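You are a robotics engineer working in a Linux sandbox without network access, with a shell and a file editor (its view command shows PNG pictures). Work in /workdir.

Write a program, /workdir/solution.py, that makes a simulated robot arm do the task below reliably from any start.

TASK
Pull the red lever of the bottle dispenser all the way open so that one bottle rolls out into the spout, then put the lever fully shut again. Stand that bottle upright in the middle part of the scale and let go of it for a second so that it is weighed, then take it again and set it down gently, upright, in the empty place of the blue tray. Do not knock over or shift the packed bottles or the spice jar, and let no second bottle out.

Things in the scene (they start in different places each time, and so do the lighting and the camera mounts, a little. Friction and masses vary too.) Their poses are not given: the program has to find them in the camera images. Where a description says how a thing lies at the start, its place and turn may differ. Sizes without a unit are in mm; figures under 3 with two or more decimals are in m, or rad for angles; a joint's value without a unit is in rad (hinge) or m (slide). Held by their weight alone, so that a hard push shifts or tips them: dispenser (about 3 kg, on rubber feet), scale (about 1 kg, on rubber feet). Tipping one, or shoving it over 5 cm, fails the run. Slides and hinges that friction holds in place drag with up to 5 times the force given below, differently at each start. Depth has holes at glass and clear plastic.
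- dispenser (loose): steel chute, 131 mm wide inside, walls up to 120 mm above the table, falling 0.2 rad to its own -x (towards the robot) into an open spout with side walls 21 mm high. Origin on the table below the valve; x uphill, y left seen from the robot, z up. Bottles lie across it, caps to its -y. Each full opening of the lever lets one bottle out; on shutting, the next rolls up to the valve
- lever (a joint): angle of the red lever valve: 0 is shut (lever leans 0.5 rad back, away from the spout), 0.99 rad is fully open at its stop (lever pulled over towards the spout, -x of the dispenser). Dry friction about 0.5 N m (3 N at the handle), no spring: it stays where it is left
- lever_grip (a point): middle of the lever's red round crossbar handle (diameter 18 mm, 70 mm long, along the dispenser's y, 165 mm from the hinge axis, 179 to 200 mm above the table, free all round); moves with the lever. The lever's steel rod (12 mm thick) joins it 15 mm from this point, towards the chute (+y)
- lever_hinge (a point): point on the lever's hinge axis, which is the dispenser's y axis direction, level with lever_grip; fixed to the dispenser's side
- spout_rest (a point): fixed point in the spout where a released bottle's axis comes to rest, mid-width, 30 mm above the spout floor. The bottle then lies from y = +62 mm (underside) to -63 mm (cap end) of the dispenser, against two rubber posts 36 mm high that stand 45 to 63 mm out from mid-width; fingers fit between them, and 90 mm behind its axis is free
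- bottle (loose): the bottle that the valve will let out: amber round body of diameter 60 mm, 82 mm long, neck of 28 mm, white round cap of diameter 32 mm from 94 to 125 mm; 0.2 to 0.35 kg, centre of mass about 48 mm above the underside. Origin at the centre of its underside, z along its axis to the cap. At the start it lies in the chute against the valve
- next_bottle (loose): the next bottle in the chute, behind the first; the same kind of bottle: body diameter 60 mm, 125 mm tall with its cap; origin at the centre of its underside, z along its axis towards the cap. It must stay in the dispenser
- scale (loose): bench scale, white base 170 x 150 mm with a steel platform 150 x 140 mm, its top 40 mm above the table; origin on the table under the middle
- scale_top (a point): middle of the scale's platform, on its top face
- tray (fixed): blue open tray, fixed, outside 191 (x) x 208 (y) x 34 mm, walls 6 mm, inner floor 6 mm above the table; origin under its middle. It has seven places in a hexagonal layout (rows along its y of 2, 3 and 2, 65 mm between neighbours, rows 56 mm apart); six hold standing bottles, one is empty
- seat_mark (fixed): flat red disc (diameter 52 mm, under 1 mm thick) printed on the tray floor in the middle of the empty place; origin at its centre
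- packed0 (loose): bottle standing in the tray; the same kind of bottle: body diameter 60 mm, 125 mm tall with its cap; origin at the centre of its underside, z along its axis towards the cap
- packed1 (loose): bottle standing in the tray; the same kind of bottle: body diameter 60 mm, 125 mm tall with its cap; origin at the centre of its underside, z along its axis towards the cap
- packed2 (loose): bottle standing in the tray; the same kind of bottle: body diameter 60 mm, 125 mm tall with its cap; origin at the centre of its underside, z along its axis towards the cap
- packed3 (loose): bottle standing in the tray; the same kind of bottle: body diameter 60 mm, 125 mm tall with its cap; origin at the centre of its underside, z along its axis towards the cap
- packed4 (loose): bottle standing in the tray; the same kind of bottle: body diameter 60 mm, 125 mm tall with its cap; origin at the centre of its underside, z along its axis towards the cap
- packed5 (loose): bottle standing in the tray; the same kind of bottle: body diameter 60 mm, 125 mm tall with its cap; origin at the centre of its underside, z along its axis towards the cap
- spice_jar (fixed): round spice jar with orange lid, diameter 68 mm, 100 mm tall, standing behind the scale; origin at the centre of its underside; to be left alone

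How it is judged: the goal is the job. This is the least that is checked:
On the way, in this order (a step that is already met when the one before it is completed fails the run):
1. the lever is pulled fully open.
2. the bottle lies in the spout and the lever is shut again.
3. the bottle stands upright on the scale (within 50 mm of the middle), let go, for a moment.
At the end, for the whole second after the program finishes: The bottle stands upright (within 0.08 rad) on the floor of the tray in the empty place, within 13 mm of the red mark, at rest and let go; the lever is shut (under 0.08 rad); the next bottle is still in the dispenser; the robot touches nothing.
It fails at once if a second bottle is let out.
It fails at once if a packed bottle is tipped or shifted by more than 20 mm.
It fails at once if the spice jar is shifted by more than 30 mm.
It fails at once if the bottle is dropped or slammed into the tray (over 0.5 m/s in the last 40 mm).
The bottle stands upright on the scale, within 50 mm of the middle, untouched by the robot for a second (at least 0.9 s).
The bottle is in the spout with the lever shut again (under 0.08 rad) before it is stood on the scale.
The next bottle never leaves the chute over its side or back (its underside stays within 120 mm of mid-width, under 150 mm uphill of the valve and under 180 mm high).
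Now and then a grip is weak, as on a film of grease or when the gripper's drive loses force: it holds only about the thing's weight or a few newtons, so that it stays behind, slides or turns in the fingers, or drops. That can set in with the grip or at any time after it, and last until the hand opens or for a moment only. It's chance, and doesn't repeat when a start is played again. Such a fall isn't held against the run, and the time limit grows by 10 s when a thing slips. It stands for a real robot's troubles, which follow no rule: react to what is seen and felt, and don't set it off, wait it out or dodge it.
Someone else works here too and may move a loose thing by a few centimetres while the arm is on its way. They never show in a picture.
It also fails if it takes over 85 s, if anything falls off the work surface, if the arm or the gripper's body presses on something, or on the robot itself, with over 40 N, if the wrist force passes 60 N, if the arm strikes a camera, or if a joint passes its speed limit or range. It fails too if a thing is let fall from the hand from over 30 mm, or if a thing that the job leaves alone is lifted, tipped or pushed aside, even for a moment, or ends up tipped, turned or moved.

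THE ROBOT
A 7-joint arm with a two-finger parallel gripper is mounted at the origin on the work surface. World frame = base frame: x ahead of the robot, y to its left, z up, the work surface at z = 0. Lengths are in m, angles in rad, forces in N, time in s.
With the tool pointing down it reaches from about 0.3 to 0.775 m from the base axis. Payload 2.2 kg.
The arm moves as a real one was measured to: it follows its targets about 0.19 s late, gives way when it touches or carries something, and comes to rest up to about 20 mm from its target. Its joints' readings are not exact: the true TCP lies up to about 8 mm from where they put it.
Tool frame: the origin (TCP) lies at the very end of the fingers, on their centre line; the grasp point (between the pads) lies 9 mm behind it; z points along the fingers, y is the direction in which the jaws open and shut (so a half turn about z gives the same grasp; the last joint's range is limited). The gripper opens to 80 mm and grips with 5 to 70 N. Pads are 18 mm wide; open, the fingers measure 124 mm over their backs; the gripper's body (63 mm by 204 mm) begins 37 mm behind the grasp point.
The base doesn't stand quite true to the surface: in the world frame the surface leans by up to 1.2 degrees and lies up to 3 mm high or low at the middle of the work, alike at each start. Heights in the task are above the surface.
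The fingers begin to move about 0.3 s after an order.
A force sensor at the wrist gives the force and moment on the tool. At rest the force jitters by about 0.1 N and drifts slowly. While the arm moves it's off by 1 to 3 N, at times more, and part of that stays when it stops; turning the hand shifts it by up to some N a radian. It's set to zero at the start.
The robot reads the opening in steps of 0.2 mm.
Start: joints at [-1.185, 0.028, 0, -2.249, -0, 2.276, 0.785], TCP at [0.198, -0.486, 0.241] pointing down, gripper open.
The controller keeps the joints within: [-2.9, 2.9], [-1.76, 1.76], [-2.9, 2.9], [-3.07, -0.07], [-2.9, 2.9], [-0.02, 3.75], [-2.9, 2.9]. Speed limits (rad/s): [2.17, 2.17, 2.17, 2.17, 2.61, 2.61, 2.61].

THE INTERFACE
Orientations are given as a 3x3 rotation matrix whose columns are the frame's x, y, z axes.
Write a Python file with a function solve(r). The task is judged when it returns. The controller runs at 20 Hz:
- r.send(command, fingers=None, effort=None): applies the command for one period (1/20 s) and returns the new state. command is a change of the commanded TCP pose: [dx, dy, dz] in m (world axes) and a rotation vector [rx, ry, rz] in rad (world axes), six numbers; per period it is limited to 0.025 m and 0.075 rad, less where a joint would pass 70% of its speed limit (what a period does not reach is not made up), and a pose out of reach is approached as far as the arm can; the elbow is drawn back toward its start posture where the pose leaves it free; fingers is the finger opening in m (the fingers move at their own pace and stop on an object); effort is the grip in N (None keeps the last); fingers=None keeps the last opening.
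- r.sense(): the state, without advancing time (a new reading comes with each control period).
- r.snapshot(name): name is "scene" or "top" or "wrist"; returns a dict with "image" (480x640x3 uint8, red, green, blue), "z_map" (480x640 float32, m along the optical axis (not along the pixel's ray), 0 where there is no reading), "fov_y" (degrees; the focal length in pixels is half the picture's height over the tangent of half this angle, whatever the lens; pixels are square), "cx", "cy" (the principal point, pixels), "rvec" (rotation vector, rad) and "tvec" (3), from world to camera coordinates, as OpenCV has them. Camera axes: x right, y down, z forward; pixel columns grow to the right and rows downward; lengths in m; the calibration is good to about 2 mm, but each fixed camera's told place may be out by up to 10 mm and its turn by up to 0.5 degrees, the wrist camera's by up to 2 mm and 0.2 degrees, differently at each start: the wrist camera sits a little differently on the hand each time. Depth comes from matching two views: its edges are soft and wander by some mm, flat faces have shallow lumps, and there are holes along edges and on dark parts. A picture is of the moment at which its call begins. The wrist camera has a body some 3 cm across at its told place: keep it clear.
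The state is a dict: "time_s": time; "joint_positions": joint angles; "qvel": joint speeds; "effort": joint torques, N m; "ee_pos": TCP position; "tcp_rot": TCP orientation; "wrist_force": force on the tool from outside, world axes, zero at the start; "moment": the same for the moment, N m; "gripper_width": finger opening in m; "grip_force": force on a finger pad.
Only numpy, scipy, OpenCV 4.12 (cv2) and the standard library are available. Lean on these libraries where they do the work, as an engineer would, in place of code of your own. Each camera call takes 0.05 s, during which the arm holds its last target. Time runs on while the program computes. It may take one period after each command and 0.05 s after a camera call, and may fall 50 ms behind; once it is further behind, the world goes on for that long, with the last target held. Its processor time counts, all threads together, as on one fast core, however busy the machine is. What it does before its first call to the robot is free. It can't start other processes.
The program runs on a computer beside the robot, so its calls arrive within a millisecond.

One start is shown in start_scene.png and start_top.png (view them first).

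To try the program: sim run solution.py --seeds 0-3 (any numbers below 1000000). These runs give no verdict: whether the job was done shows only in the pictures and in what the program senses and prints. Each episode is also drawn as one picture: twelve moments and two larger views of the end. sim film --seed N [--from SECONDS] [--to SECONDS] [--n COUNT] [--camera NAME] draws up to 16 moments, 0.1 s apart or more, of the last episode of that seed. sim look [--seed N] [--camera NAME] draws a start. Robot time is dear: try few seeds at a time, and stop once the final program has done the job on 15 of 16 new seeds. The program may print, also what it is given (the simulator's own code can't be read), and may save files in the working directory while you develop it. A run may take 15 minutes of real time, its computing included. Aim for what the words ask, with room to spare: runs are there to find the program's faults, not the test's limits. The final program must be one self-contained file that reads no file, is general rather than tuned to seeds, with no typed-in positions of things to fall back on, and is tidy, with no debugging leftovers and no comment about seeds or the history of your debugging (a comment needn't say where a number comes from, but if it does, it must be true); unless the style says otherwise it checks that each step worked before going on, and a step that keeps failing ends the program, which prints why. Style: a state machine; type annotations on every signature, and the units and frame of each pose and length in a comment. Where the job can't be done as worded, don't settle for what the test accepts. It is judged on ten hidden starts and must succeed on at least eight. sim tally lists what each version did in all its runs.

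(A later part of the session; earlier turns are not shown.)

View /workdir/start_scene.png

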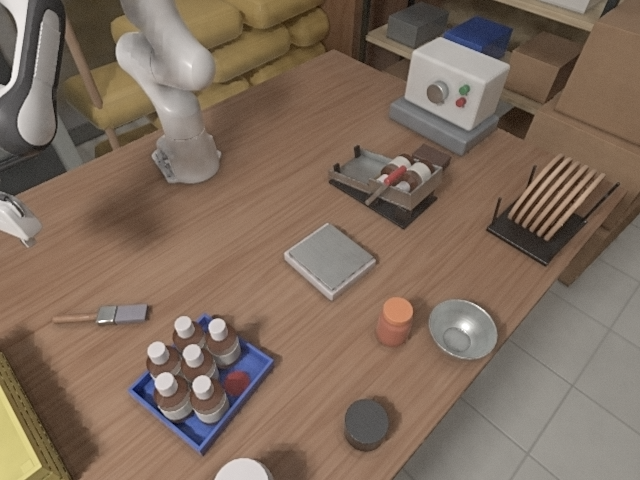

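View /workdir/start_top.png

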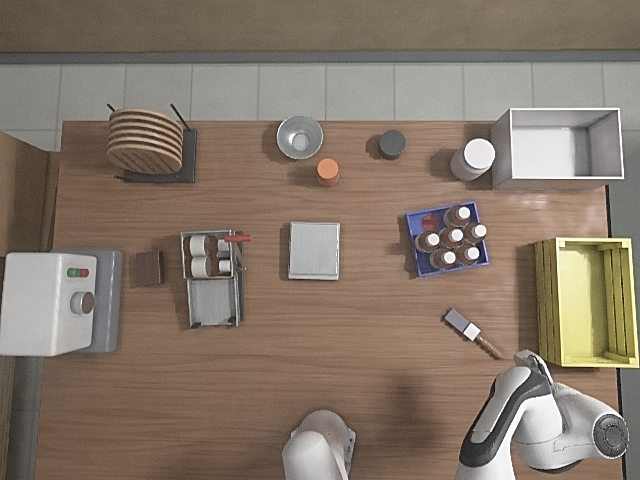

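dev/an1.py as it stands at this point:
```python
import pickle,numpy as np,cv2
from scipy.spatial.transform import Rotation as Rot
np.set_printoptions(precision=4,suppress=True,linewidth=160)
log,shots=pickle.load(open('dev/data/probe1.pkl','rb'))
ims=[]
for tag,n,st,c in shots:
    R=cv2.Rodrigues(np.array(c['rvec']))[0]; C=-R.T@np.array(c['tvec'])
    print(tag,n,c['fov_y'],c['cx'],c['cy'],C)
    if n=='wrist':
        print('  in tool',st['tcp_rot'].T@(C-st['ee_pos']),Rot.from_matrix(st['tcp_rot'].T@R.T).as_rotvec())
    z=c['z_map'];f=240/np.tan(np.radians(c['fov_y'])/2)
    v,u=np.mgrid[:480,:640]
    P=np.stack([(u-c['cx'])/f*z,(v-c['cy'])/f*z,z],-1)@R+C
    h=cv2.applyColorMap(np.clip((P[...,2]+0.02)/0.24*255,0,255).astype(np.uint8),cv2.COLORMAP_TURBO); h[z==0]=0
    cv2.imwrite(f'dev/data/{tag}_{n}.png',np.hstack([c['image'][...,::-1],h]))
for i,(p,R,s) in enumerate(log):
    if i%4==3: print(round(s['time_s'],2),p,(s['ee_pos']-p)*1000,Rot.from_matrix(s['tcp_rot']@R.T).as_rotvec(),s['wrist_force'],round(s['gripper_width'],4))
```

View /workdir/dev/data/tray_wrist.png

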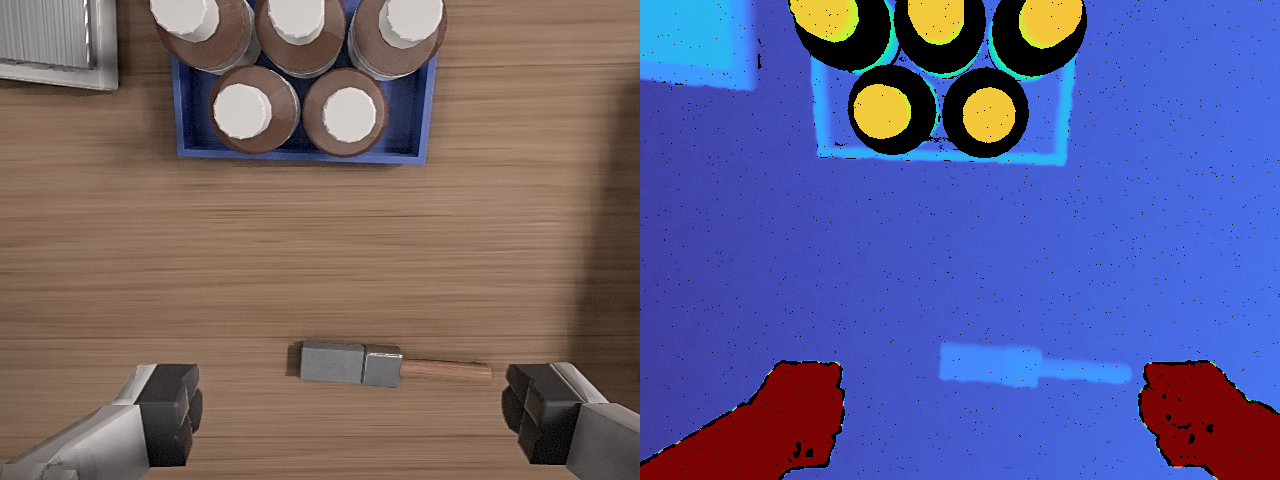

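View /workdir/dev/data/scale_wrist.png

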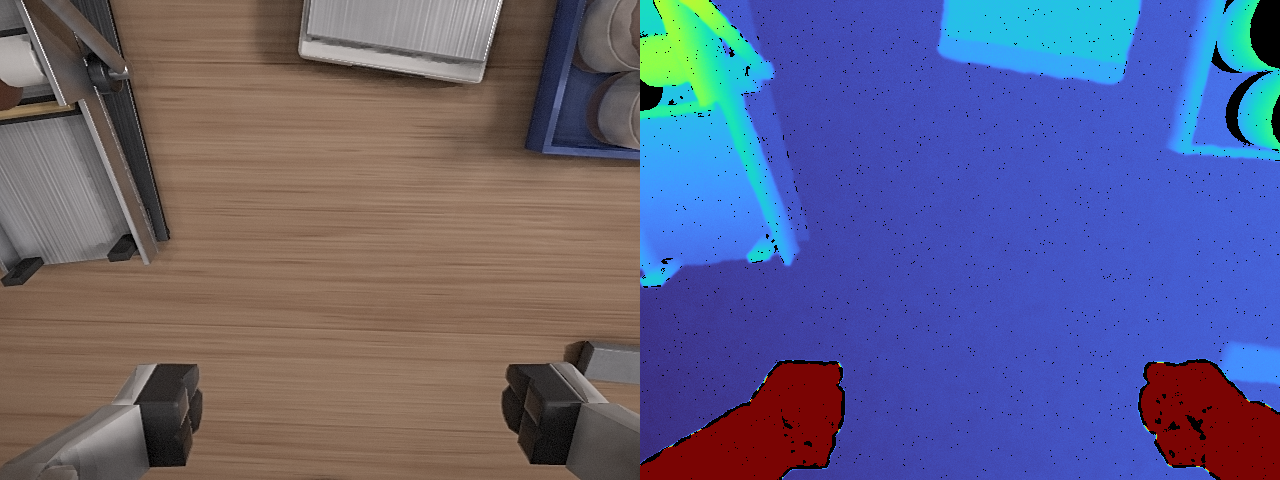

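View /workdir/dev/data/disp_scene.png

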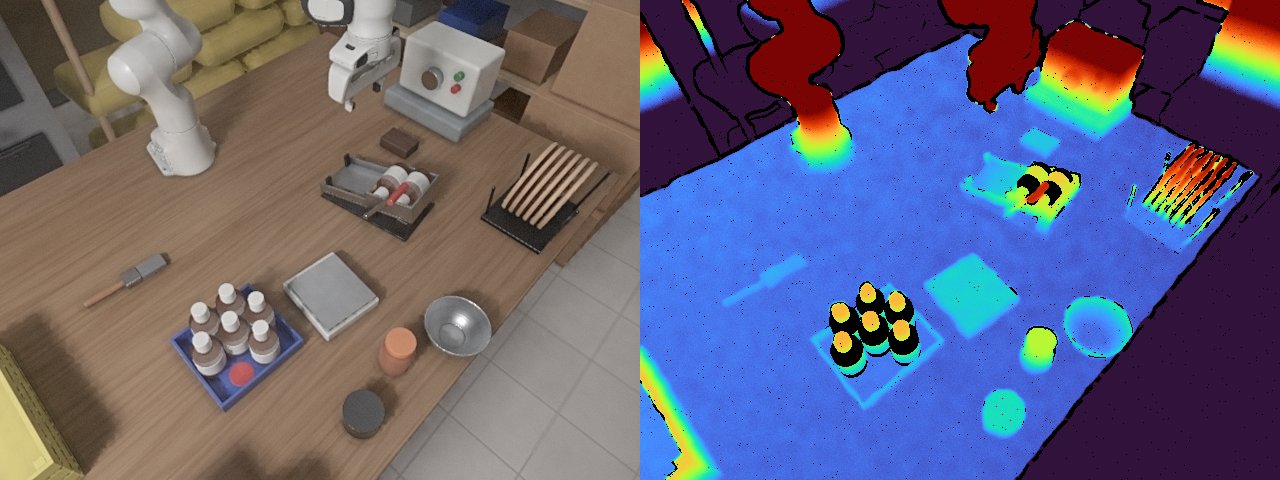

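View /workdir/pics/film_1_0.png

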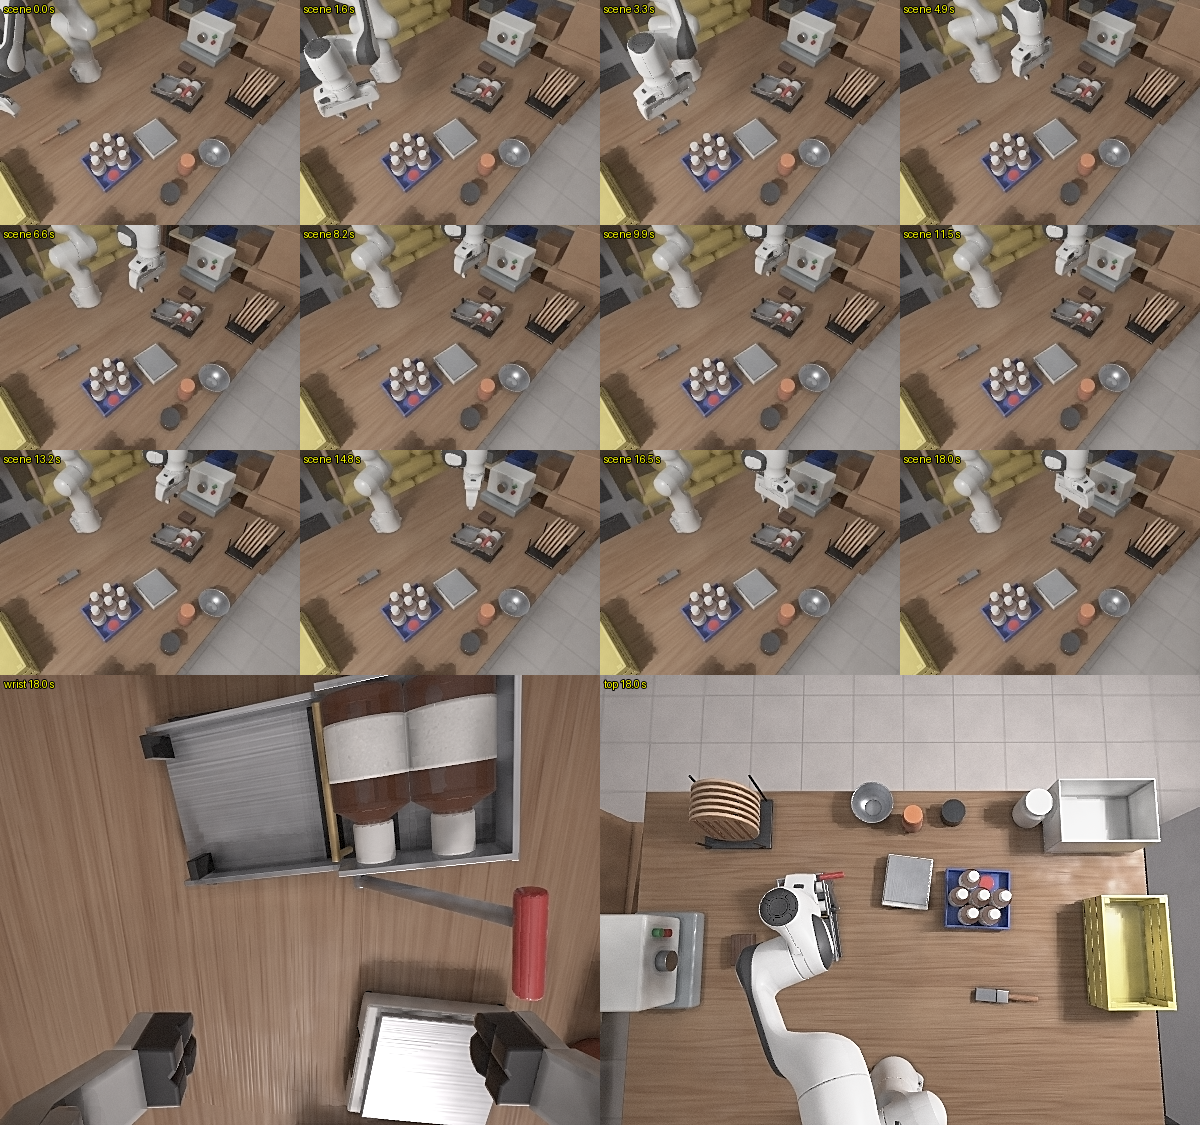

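```bash
cd /workdir; cat > dev/common.py <<'EOF'
import pickle,numpy as np,cv2
from scipy.spatial.transform import Rotation as Rot
np.set_printoptions(precision=4,suppress=True,linewidth=170)
def cloud(c):
    R=cv2.Rodrigues(np.array(c['rvec']))[0]; C=-R.T@np.array(c['tvec'])
    z=c['z_map'];f=240/np.tan(np.radians(c['fov_y'])/2)
    v,u=np.mgrid[:480,:640]
    return np.stack([(u-c['cx'])/f*z,(v-c['cy'])/f*z,z],-1)@R+C, z>0
def plot(P,col,ax,lim,sc=3000,order=None):
    W=int((lim[1]-lim[0])*sc);H=int((lim[3]-lim[2])*sc)
    im=np.full((H,W,3),255,np.uint8)
    for g in np.arange(-1,1,0.02):
        x=int((g-lim[0])*sc); y=int((lim[3]-g)*sc)
        cv2.line(im,(x,0),(x,H),(230,220,200)); cv2.line(im,(0,y),(W,y),(230,220,200))
    if order is not None:
        o=np.argsort(order);P=P[o];col=col[o]
    x=((P[:,ax[0]]-lim[0])*sc).astype(int);y=((lim[3]-P[:,ax[1]])*sc).astype(int)
    k=(x>=0)&(x<W-1)&(y>=0)&(y<H-1)
    for dx in(0,1):
        for dy in (0,1): im[y[k]+dy,x[k]+dx]=col[k][:,::-1]
    for g in np.arange(-1,1,0.02):
        x=int((g-lim[0])*sc); y=int((lim[3]-g)*sc)
        cv2.putText(im,'%d'%round(g*1000),(x,H-4),0,0.35,(255,0,0));cv2.putText(im,'%d'%round(g*1000),(2,y),0,0.35,(255,0,0))
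    return im
EOF
cat > dev/an2.py <<'EOF'
import sys; sys.path.insert(0,'dev')
from common import *
log,shots=pickle.load(open('dev/data/probe1.pkl','rb'))
S={(t,n):(st,c) for t,n,st,c in shots}
def plane(P):
    k=np.abs(P[:,2])<0.03
    for th in (0.012,0.006,0.003,0.003):
        A=np.c_[P[k,:2],np.ones(k.sum())]; w=np.linalg.lstsq(A,P[k,2],rcond=None)[0]
        res=P[:,2]-P[:,:2]@w[:2]-w[2]; k=np.abs(res)<th
    return w,res[k].std()
for key,(st,c) in S.items():
    P,ok=cloud(c); w,s=plane(P[ok][::7]); print(key,w,'z at .5,0',w@[.5,0,1],s)
c=S['disp3','wrist'][1]; P,ok=cloud(c); w,_=plane(P[ok][::7])
n=np.r_[-w[:2],1];n/=np.linalg.norm(n)
Rl=Rot.align_vectors([[0,0,1]],[n])[0].as_matrix()
Q=(P-[0,0,w[2]])@Rl.T
hsv=cv2.cvtColor(c['image'],cv2.COLOR_RGB2HSV)
red=ok&((hsv[...,0]<5)|(hsv[...,0]>172))&(hsv[...,1]>130)&(Q[...,2]>.15)
H=Q[red]; print(H.mean(0),H[:,2].max()); u,s,vt=np.linalg.svd(H-H.mean(0),full_matrices=False); print(vt[0])
y=vt[0]*np.sign(vt[0,1]); yaw=np.arctan2(-y[0],y[1]); print('yaw',yaw)
Rz=Rot.from_euler('z',yaw).as_matrix()
ims=[]
pts=[];cols=[]
for key in (('disp3','wrist'),('disp','wrist'),('scale','wrist')):
    c=S[key][1]; P,ok=cloud(c); ok&=c['z_map']>.13
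    Q=((P-[0,0,w[2]])@Rl.T-[*H.mean(0)[:2],0])@Rz
    k=ok&(Q[...,2]>0.005)&(Q[...,1]>-.05)&(Q[...,1]<.22)
    pts.append(Q[k]);cols.append(c['image'][k])
Q=np.vstack(pts);col=np.vstack(cols)
a=plot(pts[0],cols[0],(0,1),(-.28,.06,-.05,.22),order=pts[0][:,2])
b=plot(Q,col,(0,2),(-.28,.06,-.01,.21),order=-Q[:,1])
cv2.imwrite('dev/data/o.png',np.vstack([a,b]))
EOF
python3 dev/an2.py
```

View /workdir/dev/data/o.png

```text
('start', 'top') [-0.0042 -0.0081  0.0048] z at .5,0 0.002714678444004203 0.0016180938897977872
('start', 'scene') [-0.009  -0.0028  0.0147] z at .5,0 0.010159661112961883 0.0015136079471440103
('start', 'wrist') [-0.0105 -0.0245 -0.0035] z at .5,0 -0.008780504283314818 0.0007403918692800588
('tray', 'wrist') [-0.0031 -0.0272 -0.0028] z at .5,0 -0.004405249163300996 0.0008092424606402472
('scale', 'wrist') [ 0.0071 -0.0229 -0.0023] z at .5,0 0.0012256971786227446 0.0008113379775485736
('disp', 'wrist') [ 0.0145 -0.0161 -0.0037] z at .5,0 0.003581099350710789 0.0008176915668884514
('disp', 'top') [-0.0041 -0.0081  0.0048] z at .5,0 0.002727727724888586 0.0016120367181984572
('disp', 'scene') [-0.0093 -0.003   0.0148] z at .5,0 0.01016840323409449 0.001506388943088781
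('disp2', 'wrist') [ 0.0147 -0.0158 -0.0039] z at .5,0 0.0034272585349959857 0.0008145408802299771
('closed', 'wrist') [ 0.0146 -0.0159 -0.0039] z at .5,0 0.0033604459818562596 0.0008105509115210748
('disp3', 'wrist') [ 0.0113 -0.0203 -0.0023] z at .5,0 0.003298195943203025 0.0008184782070286674
[0.6258 0.1687 0.1853] 0.3159210325677576
[ 0.1525 -0.9881 -0.0225]
yaw 0.1531029529015015
```

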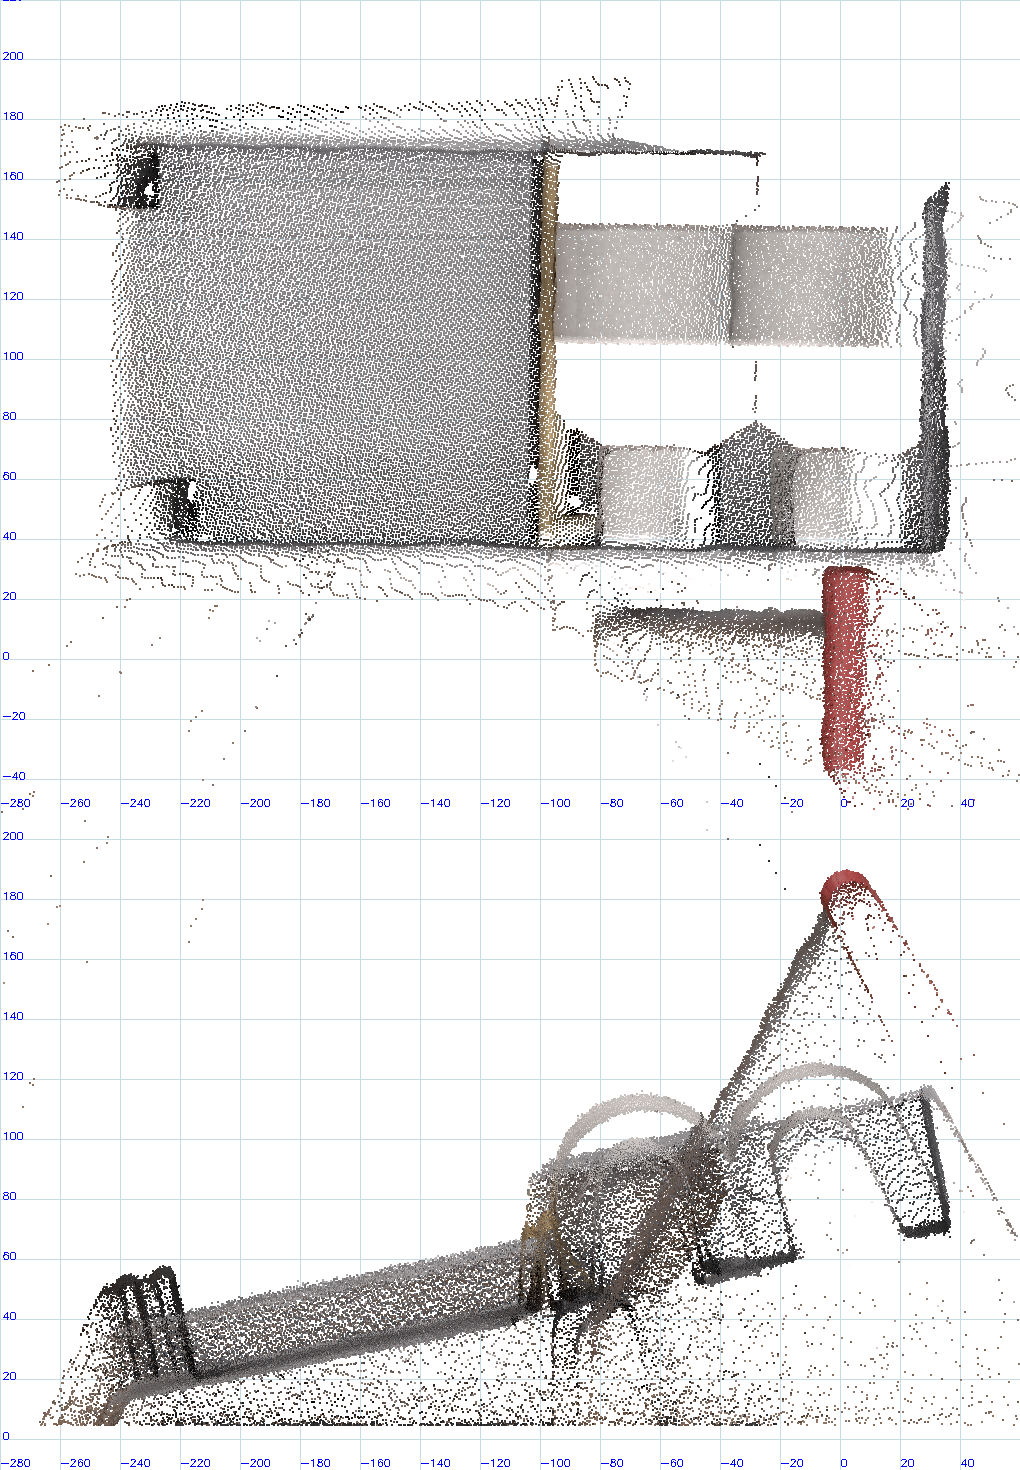

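```bash
cd /workdir; cat > dev/kin.py <<'EOF'
import numpy as np
from scipy.spatial.transform import Rotation as Rot
DH=[(0,.333,0),(0,0,-np.pi/2),(0,.316,np.pi/2),(.0825,0,np.pi/2),(-.0825,.384,-np.pi/2),(0,0,np.pi/2),(.088,0,np.pi/2)]
LO=np.array([-2.9,-1.76,-2.9,-3.07,-2.9,-.02,-2.9]);HI=np.array([2.9,1.76,2.9,-.07,2.9,3.75,2.9])
Q0=np.array([-1.185,0.028,0,-2.249,0,2.276,0.785])
L=0.107+0.1124
def fk(q):
    T=np.eye(4);Ts=[]
    for (a,d,al),t in zip(DH,q):
        ca,sa,c,s=np.cos(al),np.sin(al),np.cos(t),np.sin(t)
        T=T@np.array([[c,-s,0,a],[s*ca,c*ca,-sa,-d*sa],[s*sa,c*sa,ca,d*ca],[0,0,0,1]]);Ts.append(T)
    E=np.eye(4);E[:3,:3]=Rot.from_euler('z',-np.pi/4).as_matrix();E[2,3]=L
    T=T@E
    J=np.array([np.r_[np.cross(t[:3,2],T[:3,3]-t[:3,3]),t[:3,2]] for t in Ts]).T
    return T,J,Ts
def ik(q,p,R,k=0.1,it=3):
    for i in range(it):
        T,J,_=fk(q); e=np.r_[p-T[:3,3],Rot.from_matrix(R@T[:3,:3].T).as_rotvec()]
        Jp=J.T@np.linalg.inv(J@J.T+1e-4*np.eye(6))
        q=np.clip(q+Jp@e+(np.eye(7)-np.linalg.pinv(J)@J)@(Q0-q)*k/it,LO,HI)
    return q
EOF
cat > dev/an3.py <<'EOF'
import sys; sys.path.insert(0,'dev')
from common import *; from kin import *
log,shots=pickle.load(open('dev/data/probe1.pkl','rb'))
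for p,R,s in log[::60]:
    T,_,_=fk(s['joint_positions']); print(T[:3,:3].T@(s['ee_pos']-T[:3,3]),Rot.from_matrix(T[:3,:3].T@s['tcp_rot']).as_rotvec())
qs={k:Q0.copy() for k in (0.02,0.05,0.15)}
for i,(p,R,s) in enumerate(log):
    for k in qs: qs[k]=ik(qs[k],p,R,k)
    if i%10==9 and i>3:
        print(round(s['time_s'],2),log[min(i+4,len(log)-1)][2]['joint_positions'],[round(qs[k][2],3) for k in qs])
EOF
python3 dev/an3.py
```

```text
[-0.     -0.     -0.0002] [ 0. -0.  0.]
[ 0.     -0.     -0.0002] [0. 0. 0.]
[-0.     -0.     -0.0002] [ 0. -0.  0.]
[-0.     -0.     -0.0002] [ 0. -0.  0.]
[-0.     -0.     -0.0002] [ 0. -0.  0.]
[ 0.     -0.     -0.0002] [0. 0. 0.]
0.65 [-1.1542  0.0308  0.0311 -2.2481  0.      2.2763  0.7278] [np.float64(0.031), np.float64(0.031), np.float64(0.031)]
1.15 [-1.0104 -0.0258  0.1401 -2.252  -0.      2.2352  0.5088] [np.float64(0.148), np.float64(0.147), np.float64(0.146)]
1.65 [-0.8557 -0.0378  0.2164 -2.1912 -0.      2.1746  0.2839] [np.float64(0.261), np.float64(0.26), np.float64(0.26)]
2.15 [-0.8035 -0.0144  0.2167 -2.1488 -0.      2.1552  0.2148] [np.float64(0.291), np.float64(0.292), np.float64(0.295)]
2.65 [-0.7721 -0.0126  0.1837 -2.147  -0.      2.1545  0.2112] [np.float64(0.292), np.float64(0.295), np.float64(0.298)]
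3.15 [-0.743  -0.0126  0.1549 -2.147  -0.      2.1543  0.2112] [np.float64(0.293), np.float64(0.296), np.float64(0.298)]
3.7 [-0.6564 -0.0477  0.1697 -2.1951  0.0139  2.1488  0.2735] [np.float64(0.341), np.float64(0.341), np.float64(0.338)]
4.2 [-0.4485 -0.2309  0.3157 -2.3703  0.083   2.1488  0.5721] [np.float64(0.501), np.float64(0.49), np.float64(0.467)]
4.7 [-0.3443 -0.2663  0.3332 -2.4029  0.0945  2.1488  0.6871] [np.float64(0.563), np.float64(0.542), np.float64(0.516)]
5.2 [-0.29   -0.2664  0.2754 -2.4057  0.0945  2.1488  0.6919] [np.float64(0.552), np.float64(0.527), np.float64(0.51)]
5.7 [-0.2399 -0.2663  0.2277 -2.4078  0.084   2.1488  0.7032] [np.float64(0.543), np.float64(0.519), np.float64(0.509)]
6.25 [-0.1372 -0.2663  0.2445 -2.408   0.0825  2.1488  0.8254] [np.float64(0.605), np.float64(0.582), np.float64(0.575)]
6.75 [ 0.039  -0.1908  0.3747 -2.3202  0.0776  2.1488  1.1343] [np.float64(0.818), np.float64(0.795), np.float64(0.788)]
7.25 [ 0.1295 -0.0986  0.3723 -2.2358  0.0467  2.1488  1.2424] [np.float64(0.9), np.float64(0.875), np.float64(0.868)]
7.75 [ 0.1886 -0.0963  0.311  -2.234   0.0405  2.1488  1.245 ] [np.float64(0.894), np.float64(0.871), np.float64(0.865)]
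8.25 [ 0.2419 -0.0946  0.2589 -2.2338  0.0346  2.1488  1.2493] [np.float64(0.889), np.float64(0.868), np.float64(0.864)]
8.9 [ 0.2792 -0.0806  0.2175 -2.2205  0.0276  2.1488  1.2498] [np.float64(0.887), np.float64(0.868), np.float64(0.864)]
9.4 [ 0.3143 -0.0802  0.1836 -2.2202  0.0245  2.1488  1.2523] [np.float64(0.883), np.float64(0.866), np.float64(0.863)]
9.9 [ 0.3418 -0.0738  0.1536 -2.2126  0.0201  2.1488  1.2534] [np.float64(0.881), np.float64(0.866), np.float64(0.863)]
10.4 [ 0.3648 -0.0658  0.1297 -2.2056  0.018   2.1488  1.2533] [np.float64(0.878), np.float64(0.864), np.float64(0.86)]
10.9 [ 0.3858 -0.0658  0.1089 -2.2056  0.0167  2.1488  1.2536] [np.float64(0.874), np.float64(0.862), np.float64(0.859)]
11.45 [ 0.3964 -0.0658  0.09   -2.2056  0.0146  2.1488  1.2536] [np.float64(0.865), np.float64(0.854), np.float64(0.853)]
11.95 [ 0.4098 -0.0658  0.0777 -2.2056  0.0138  2.1488  1.2536] [np.float64(0.863), np.float64(0.854), np.float64(0.854)]
12.5 [ 0.4204 -0.0649  0.0671 -2.2056  0.013   2.1488  1.2536] [np.float64(0.862), np.float64(0.855), np.float64(0.855)]
13.0 [ 0.4293 -0.0589  0.0583 -2.2056  0.0122  2.1488  1.2536] [np.float64(0.862), np.float64(0.856), np.float64(0.855)]
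13.5 [ 0.4366 -0.0589  0.051  -2.2056  0.0117  2.1488  1.2536] [np.float64(0.861), np.float64(0.855), np.float64(0.854)]
14.0 [ 0.4445 -0.0589  0.0432 -2.2056  0.0059  2.1488  1.2256] [np.float64(0.856), np.float64(0.851), np.float64(0.851)]
14.5 [ 0.4455 -0.0565  0.0072 -2.201   0.0057  2.1488  0.7303] [np.float64(0.82), np.float64(0.816), np.float64(0.814)]
15.0 [ 0.4438 -0.036  -0.0363 -2.1734  0.0057  2.1488 -0.0034] [np.float64(0.779), np.float64(0.775), np.float64(0.777)]
15.5 [ 0.4296 -0.0214 -0.0437 -2.1557  0.0057  2.1488 -0.3678] [np.float64(0.765), np.float64(0.765), np.float64(0.77)]
16.0 [ 0.4287 -0.0203 -0.0438 -2.1544  0.0057  2.1488 -0.3899] [np.float64(0.766), np.float64(0.769), np.float64(0.774)]
16.5 [ 0.4271 -0.0203 -0.0437 -2.1545  0.0057  2.1488 -0.3911] [np.float64(0.768), np.float64(0.771), np.float64(0.775)]
```

```bash
cd /workdir; sed -i 's/L=0.107+0.1124/L=0.107+0.1122/' dev/kin.py; cat >> dev/kin.py <<'EOF'
def ik3(q,p,R,k=0.04,it=2):
    for i in range(it):
        T,J,_=fk(q); e=np.r_[p-T[:3,3],Rot.from_matrix(R@T[:3,:3].T).as_rotvec()]
        Jp=J.T@np.linalg.inv(J@J.T+1e-4*np.eye(6)); g=np.zeros(7); g[2]=-q[2]
        q=q+Jp@e+(np.eye(7)-np.linalg.pinv(J)@J)@g*k/it
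    return q
def path(q,p,R,n=40,hold=20,k=0.04):
    T,_,_=fk(q); rv=Rot.from_matrix(R@T[:3,:3].T).as_rotvec(); out=[]
    for i in range(1,n+hold+1):
        u=min(1,i/n); q=ik3(q,T[:3,3]+(p-T[:3,3])*u,Rot.from_rotvec(rv*u).as_matrix()@T[:3,:3],k); out.append(q)
    return np.array(out)
EOF
cat > dev/an4.py <<'EOF'
import sys; sys.path.insert(0,'dev')
from common import *; from kin import *
np.set_printoptions(precision=2)
log,shots=pickle.load(open('dev/data/probe1.pkl','rb'))
qs={k:Q0.copy() for k in (0.03,0.04,0.05)}
for i,(p,R,s) in enumerate(log):
    for k in qs: qs[k]=ik3(qs[k],p,R,k)
    if i%30==9 and i>3:
        print(round(s['time_s'],2),log[min(i+4,len(log)-1)][2]['joint_positions'][2],[round(qs[k][2],3) for k in qs])
def frame(z,x):
    z=np.array(z,float);z/=np.linalg.norm(z);x=np.array(x,float);x-=z*(x@z);x/=np.linalg.norm(x);return np.c_[x,np.cross(z,x),z]
a=np.radians(22)
qh=path(Q0,np.array([.45,.2,.3]),np.diag([1.,-1,-1]))[-1]
for cam in (+1,-1):  # +1: camera on cap side
  for sp,yaw in (((.38,.33),-.2),((.38,.33),.2),((.48,.15),.2),((.48,.15),-.2)):
    Rd=Rot.from_euler('z',yaw).as_matrix()@Rot.from_euler('y',-.2).as_matrix()
    R=Rd@frame([0,np.sin(a),-np.cos(a)],[0,-cam,0])
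    qp=path(qh,np.array([*sp,.055]),R,hold=60)[-1]; print('cam',cam,'pick',sp,yaw,qp)
  qu=path(qp,np.array([*sp,.25]),R)[-1]
  for sc in ((.45,0),(.62,0)):
    for az in (-150,-120,-90,-75,-60,-45,-30,-15):
        A=np.radians(az); R2=frame([np.cos(A)*np.cos(a),np.sin(A)*np.cos(a),-np.sin(a)],[0,0,cam])
        Q=path(qu,np.array([*sc,.2]),R2,60,0); Q=np.vstack([Q,path(Q[-1],np.array([*sc,.1]),R2,20,40)])
        _,_,Ts=fk(Q[-1])
        print('  ',sc,az,Q[-1],'margin %.2f'%np.minimum(Q-LO,HI-Q).min(),'wrist',Ts[5][:3,3],'j7',Ts[6][:3,3],'elbow',Ts[3][:3,3])
EOF
python3 dev/an4.py
```

```bash
cd /workdir; for s in 4 5 6 7 8 9 10 11 12 13 14 15; do sim look --seed $s --camera top; done >/dev/null; python3 -c "
import cv2,numpy as np
I=[cv2.imread(f'pics/look_{i}.png')[90:400,90:560] for i in range(5,17)]
cv2.imwrite('dev/data/o.png',np.vstack([np.hstack(I[i:i+3]) for i in range(0,12,3)]))"
```

View /workdir/dev/data/o.png

```text
0.65 0.031085917936358193 [np.float64(0.03), np.float64(0.029), np.float64(0.029)]
2.15 0.21668540318685775 [np.float64(0.216), np.float64(0.196), np.float64(0.179)]
3.7 0.16970271132679818 [np.float64(0.187), np.float64(0.156), np.float64(0.132)]
5.2 0.2754398190011523 [np.float64(0.317), np.float64(0.267), np.float64(0.227)]
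6.75 0.3746917089996763 [np.float64(0.446), np.float64(0.378), np.float64(0.328)]
8.25 0.2589409404876329 [np.float64(0.33), np.float64(0.246), np.float64(0.187)]
9.9 0.1536001513423157 [np.float64(0.209), np.float64(0.133), np.float64(0.087)]
11.45 0.08998089058207795 [np.float64(0.13), np.float64(0.069), np.float64(0.037)]
13.0 0.058264982655970306 [np.float64(0.083), np.float64(0.038), np.float64(0.018)]
14.5 0.007152785541504841 [np.float64(0.027), np.float64(-0.005), np.float64(-0.017)]
16.0 -0.043754687261295014 [np.float64(-0.018), np.float64(-0.034), np.float64(-0.037)]
cam 1 pick (0.38, 0.33) -0.2 [ 0.17  0.5   0.64 -2.55  0.67  3.45  2.51]
cam 1 pick (0.38, 0.33) 0.2 [ 0.58  0.39  0.22 -2.38  1.5   3.01  1.41]
cam 1 pick (0.48, 0.15) 0.2 [ 0.2   0.37  0.1  -2.39  1.15  2.78  1.32]
cam 1 pick (0.48, 0.15) -0.2 [ 0.25  0.38  0.13 -2.38  1.51  2.97  1.4 ]
   (0.45, 0) -150 [ 0.19  0.79 -0.02 -1.64 -0.33  1.28  3.68] margin -0.78 wrist [0.59 0.1  0.26] j7 [0.63 0.1  0.18] elbow [0.28 0.05 0.5 ]
   (0.45, 0) -120 [ 0.31  0.65  0.   -1.92 -0.67  1.51  3.55] margin -0.66 wrist [0.51 0.17 0.26] j7 [0.55 0.18 0.18] elbow [0.24 0.08 0.54]
   (0.45, 0) -90 [ 0.37  0.48  0.03 -2.24 -1.07  1.76  3.54] margin -0.64 wrist [0.42 0.17 0.26] j7 [0.45 0.2  0.18] elbow [0.2  0.08 0.57]
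   (0.45, 0) -75 [ 0.36  0.4   0.04 -2.39 -1.32  1.87  3.57] margin -0.67 wrist [0.38 0.16 0.26] j7 [0.4  0.2  0.18] elbow [0.19 0.07 0.59]
   (0.45, 0) -60 [ 0.32  0.33  0.06 -2.53 -1.61  1.96  3.62] margin -0.72 wrist [0.34 0.14 0.26] j7 [0.35 0.18 0.18] elbow [0.17 0.06 0.61]
   (0.45, 0) -45 [ 0.25  0.27  0.08 -2.64 -1.94  2.03  3.69] margin -0.79 wrist [0.31 0.11 0.26] j7 [0.31 0.14 0.18] elbow [0.16 0.05 0.62]
   (0.45, 0) -30 [ 0.15  0.22  0.09 -2.73 -2.31  2.08  3.76] margin -0.86 wrist [0.29 0.07 0.26] j7 [0.27 0.1  0.18] elbow [0.15 0.03 0.62]
   (0.45, 0) -15 [ 0.02  0.19  0.1  -2.79 -2.72  2.1   3.83] margin -0.93 wrist [0.28 0.04 0.26] j7 [0.25 0.05 0.18] elbow [0.14 0.01 0.63]
   (0.62, 0) -150 [-0.13  2.29 -0.53  1.24 -0.02  0.04  3.24] margin -1.31 wrist [0.46 0.1  0.3 ] j7 [0.51 0.07 0.22] elbow [ 0.18 -0.07  0.07]
   (0.62, 0) -120 [ 0.29  1.13 -0.04 -1.03 -0.74  1.24  3.25] margin -0.35 wrist [0.66 0.18 0.25] j7 [0.72 0.18 0.18] elbow [0.31 0.09 0.39]
   (0.62, 0) -90 [ 0.32  0.81 -0.03 -1.64 -1.08  1.7   3.27] margin -0.37 wrist [0.57 0.18 0.25] j7 [0.62 0.2  0.18] elbow [0.27 0.09 0.49]
   (0.62, 0) -75 [ 0.31  0.7  -0.02 -1.86 -1.32  1.88  3.3 ] margin -0.40 wrist [0.52 0.16 0.25] j7 [0.57 0.2  0.18] elbow [0.25 0.08 0.52]
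   (0.62, 0) -60 [ 0.27  0.61 -0.02 -2.02 -1.6   2.04  3.37] margin -0.47 wrist [0.49 0.13 0.25] j7 [0.52 0.18 0.18] elbow [0.24 0.07 0.55]
   (0.62, 0) -45 [ 0.21  0.54 -0.01 -2.14 -1.93  2.18  3.46] margin -0.56 wrist [0.47 0.09 0.26] j7 [0.48 0.14 0.18] elbow [0.23 0.05 0.56]
   (0.62, 0) -30 [ 0.13  0.49 -0.   -2.21 -2.3   2.28  3.58] margin -0.68 wrist [0.46 0.06 0.26] j7 [0.44 0.1  0.18] elbow [0.22 0.03 0.57]
   (0.62, 0) -15 [ 0.05  0.47  0.01 -2.24 -2.71  2.35  3.74] margin -0.84 wrist [0.45 0.03 0.26] j7 [0.42 0.05 0.18] elbow [0.22 0.01 0.58]
cam -1 pick (0.38, 0.33) -0.2 [ 0.52  0.43  0.08 -2.58 -0.36  3.44  0.33]
cam -1 pick (0.38, 0.33) 0.2 [-0.06  0.52  0.77 -2.54  0.53  3.27 -0.99]
cam -1 pick (0.48, 0.15) 0.2 [ 0.15  0.37  0.15 -2.39  1.13  2.79 -1.81]
cam -1 pick (0.48, 0.15) -0.2 [-0.47  0.52  0.78 -2.52  0.63  3.26 -1.08]
   (0.45, 0) -150 [ 0.16  0.79  0.02 -1.63 -0.34  1.27  0.55] margin 0.53 wrist [0.59 0.1  0.26] j7 [0.63 0.1  0.18] elbow [0.28 0.05 0.5 ]
   (0.45, 0) -120 [ 0.28  0.65  0.04 -1.92 -0.69  1.5   0.42] margin 0.53 wrist [0.51 0.16 0.26] j7 [0.55 0.18 0.18] elbow [0.25 0.07 0.54]
   (0.45, 0) -90 [ 0.33  0.48  0.07 -2.24 -1.08  1.75  0.4 ] margin 0.53 wrist [0.42 0.17 0.26] j7 [0.45 0.2  0.18] elbow [0.21 0.08 0.57]
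   (0.45, 0) -75 [ 0.32  0.4   0.08 -2.39 -1.33  1.86  0.43] margin 0.52 wrist [0.38 0.16 0.26] j7 [0.4  0.2  0.18] elbow [0.19 0.07 0.59]
   (0.45, 0) -60 [ 0.27  0.33  0.11 -2.53 -1.61  1.95  0.48] margin 0.46 wrist [0.34 0.14 0.26] j7 [0.35 0.18 0.18] elbow [0.17 0.06 0.61]
   (0.45, 0) -45 [ 0.19  0.27  0.14 -2.64 -1.94  2.02  0.54] margin 0.34 wrist [0.31 0.11 0.26] j7 [0.31 0.14 0.18] elbow [0.16 0.04 0.62]
   (0.45, 0) -30 [ 0.06  0.22  0.18 -2.73 -2.31  2.06  0.61] margin 0.28 wrist [0.29 0.07 0.26] j7 [0.27 0.1  0.18] elbow [0.15 0.02 0.62]
   (0.45, 0) -15 [-1.36 -1.97  2.05 -2.85 -0.08  4.18 -0.2 ] margin -0.49 wrist [ 0.25 -0.02  0.23] j7 [0.25 0.05 0.18] elbow [0.01 0.29 0.17]
   (0.62, 0) -150 [ 0.32  1.43 -0.51 -0.53 -0.05  0.84  0.16] margin -1.32 wrist [0.7  0.12 0.25] j7 [0.75 0.09 0.19] elbow [0.32 0.06 0.31]
   (0.62, 0) -120 [ 0.27  1.13 -0.01 -1.03 -0.76  1.23  0.11] margin 0.54 wrist [0.66 0.18 0.25] j7 [0.72 0.18 0.18] elbow [0.31 0.09 0.39]
   (0.62, 0) -90 [ 0.3   0.81  0.01 -1.64 -1.1   1.68  0.13] margin 0.54 wrist [0.57 0.18 0.25] j7 [0.62 0.2  0.18] elbow [0.27 0.08 0.49]
   (0.62, 0) -75 [ 0.28  0.7   0.01 -1.86 -1.33  1.87  0.17] margin 0.54 wrist [0.53 0.16 0.25] j7 [0.57 0.2  0.18] elbow [0.26 0.07 0.52]
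   (0.62, 0) -60 [ 0.24  0.61  0.02 -2.02 -1.61  2.03  0.23] margin 0.54 wrist [0.49 0.13 0.25] j7 [0.52 0.18 0.18] elbow [0.24 0.06 0.55]
   (0.62, 0) -45 [ 0.18  0.54  0.02 -2.14 -1.94  2.16  0.31] margin 0.53 wrist [0.47 0.09 0.25] j7 [0.48 0.14 0.18] elbow [0.23 0.04 0.56]
   (0.62, 0) -30 [ 0.1   0.49  0.03 -2.21 -2.31  2.27  0.43] margin 0.53 wrist [0.46 0.06 0.26] j7 [0.44 0.1  0.18] elbow [0.22 0.02 0.57]
   (0.62, 0) -15 [ 0.02  0.47  0.05 -2.24 -2.71  2.35  0.58] margin 0.19 wrist [0.45 0.03 0.26] j7 [0.42 0.05 0.18] elbow [0.22 0.01 0.58]
```

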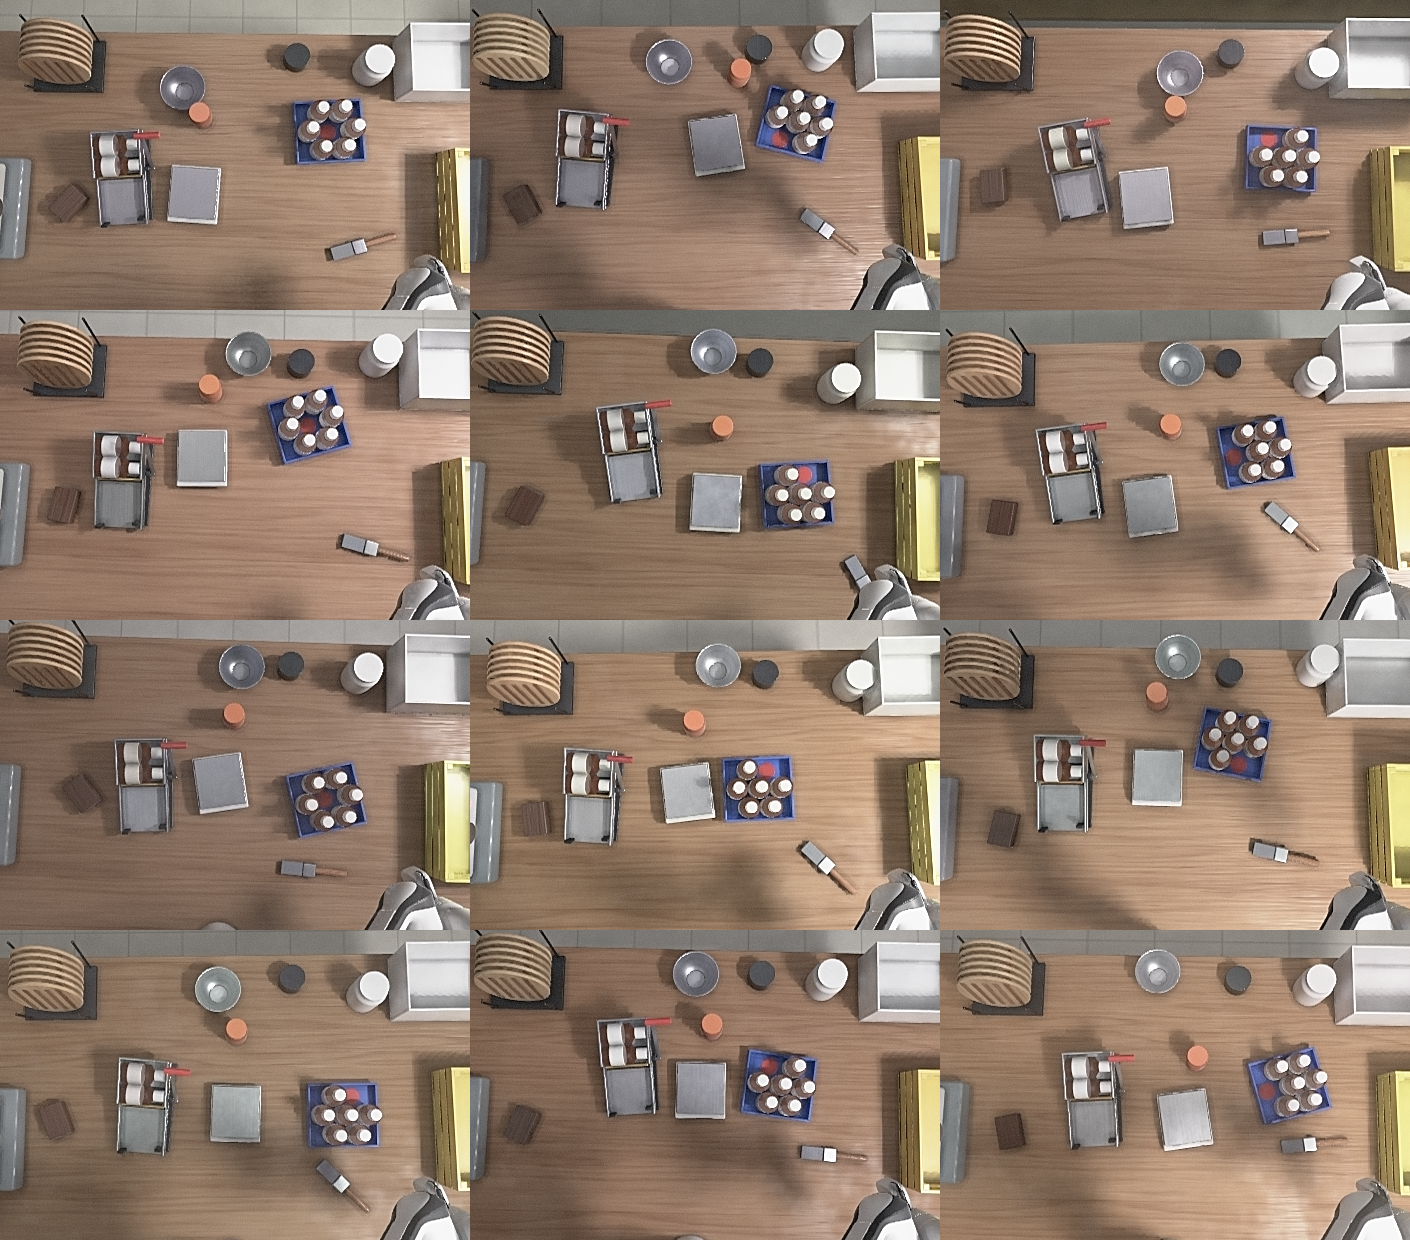

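```bash
cd /workdir; cat > dev/an5.py <<'EOF'
import sys; sys.path.insert(0,'dev')
from common import *
log,shots=pickle.load(open('dev/data/probe1.pkl','rb'))
S={(t,n):(st,c) for t,n,st,c in shots}
def crop(key,x0,y0,w,h,sc,lo,hi):
    c=S[key][1];P,ok=cloud(c)
    z=cv2.applyColorMap(np.clip((P[...,2]-lo)/(hi-lo)*255,0,255).astype(np.uint8),cv2.COLORMAP_TURBO);z[~ok]=0
    hsv=cv2.cvtColor(c['image'],cv2.COLOR_RGB2HSV)
    o=[c['image'][...,::-1],z,cv2.cvtColor(hsv[...,1],cv2.COLOR_GRAY2BGR)]
    return np.hstack([cv2.resize(i[y0:y0+h,x0:x0+w],None,fx=sc,fy=sc,interpolation=0) for i in o])
cv2.imwrite('dev/data/o.png',np.vstack([crop(('tray','wrist'),180,0,240,160,2,.10,.135),crop(('start','top'),360,190,96,80,5,.10,.14),crop(('disp3','wrist'),220,0,240,200,2,.08,.13)]))
EOF
python3 dev/an5.py
```

View /workdir/dev/data/o.png

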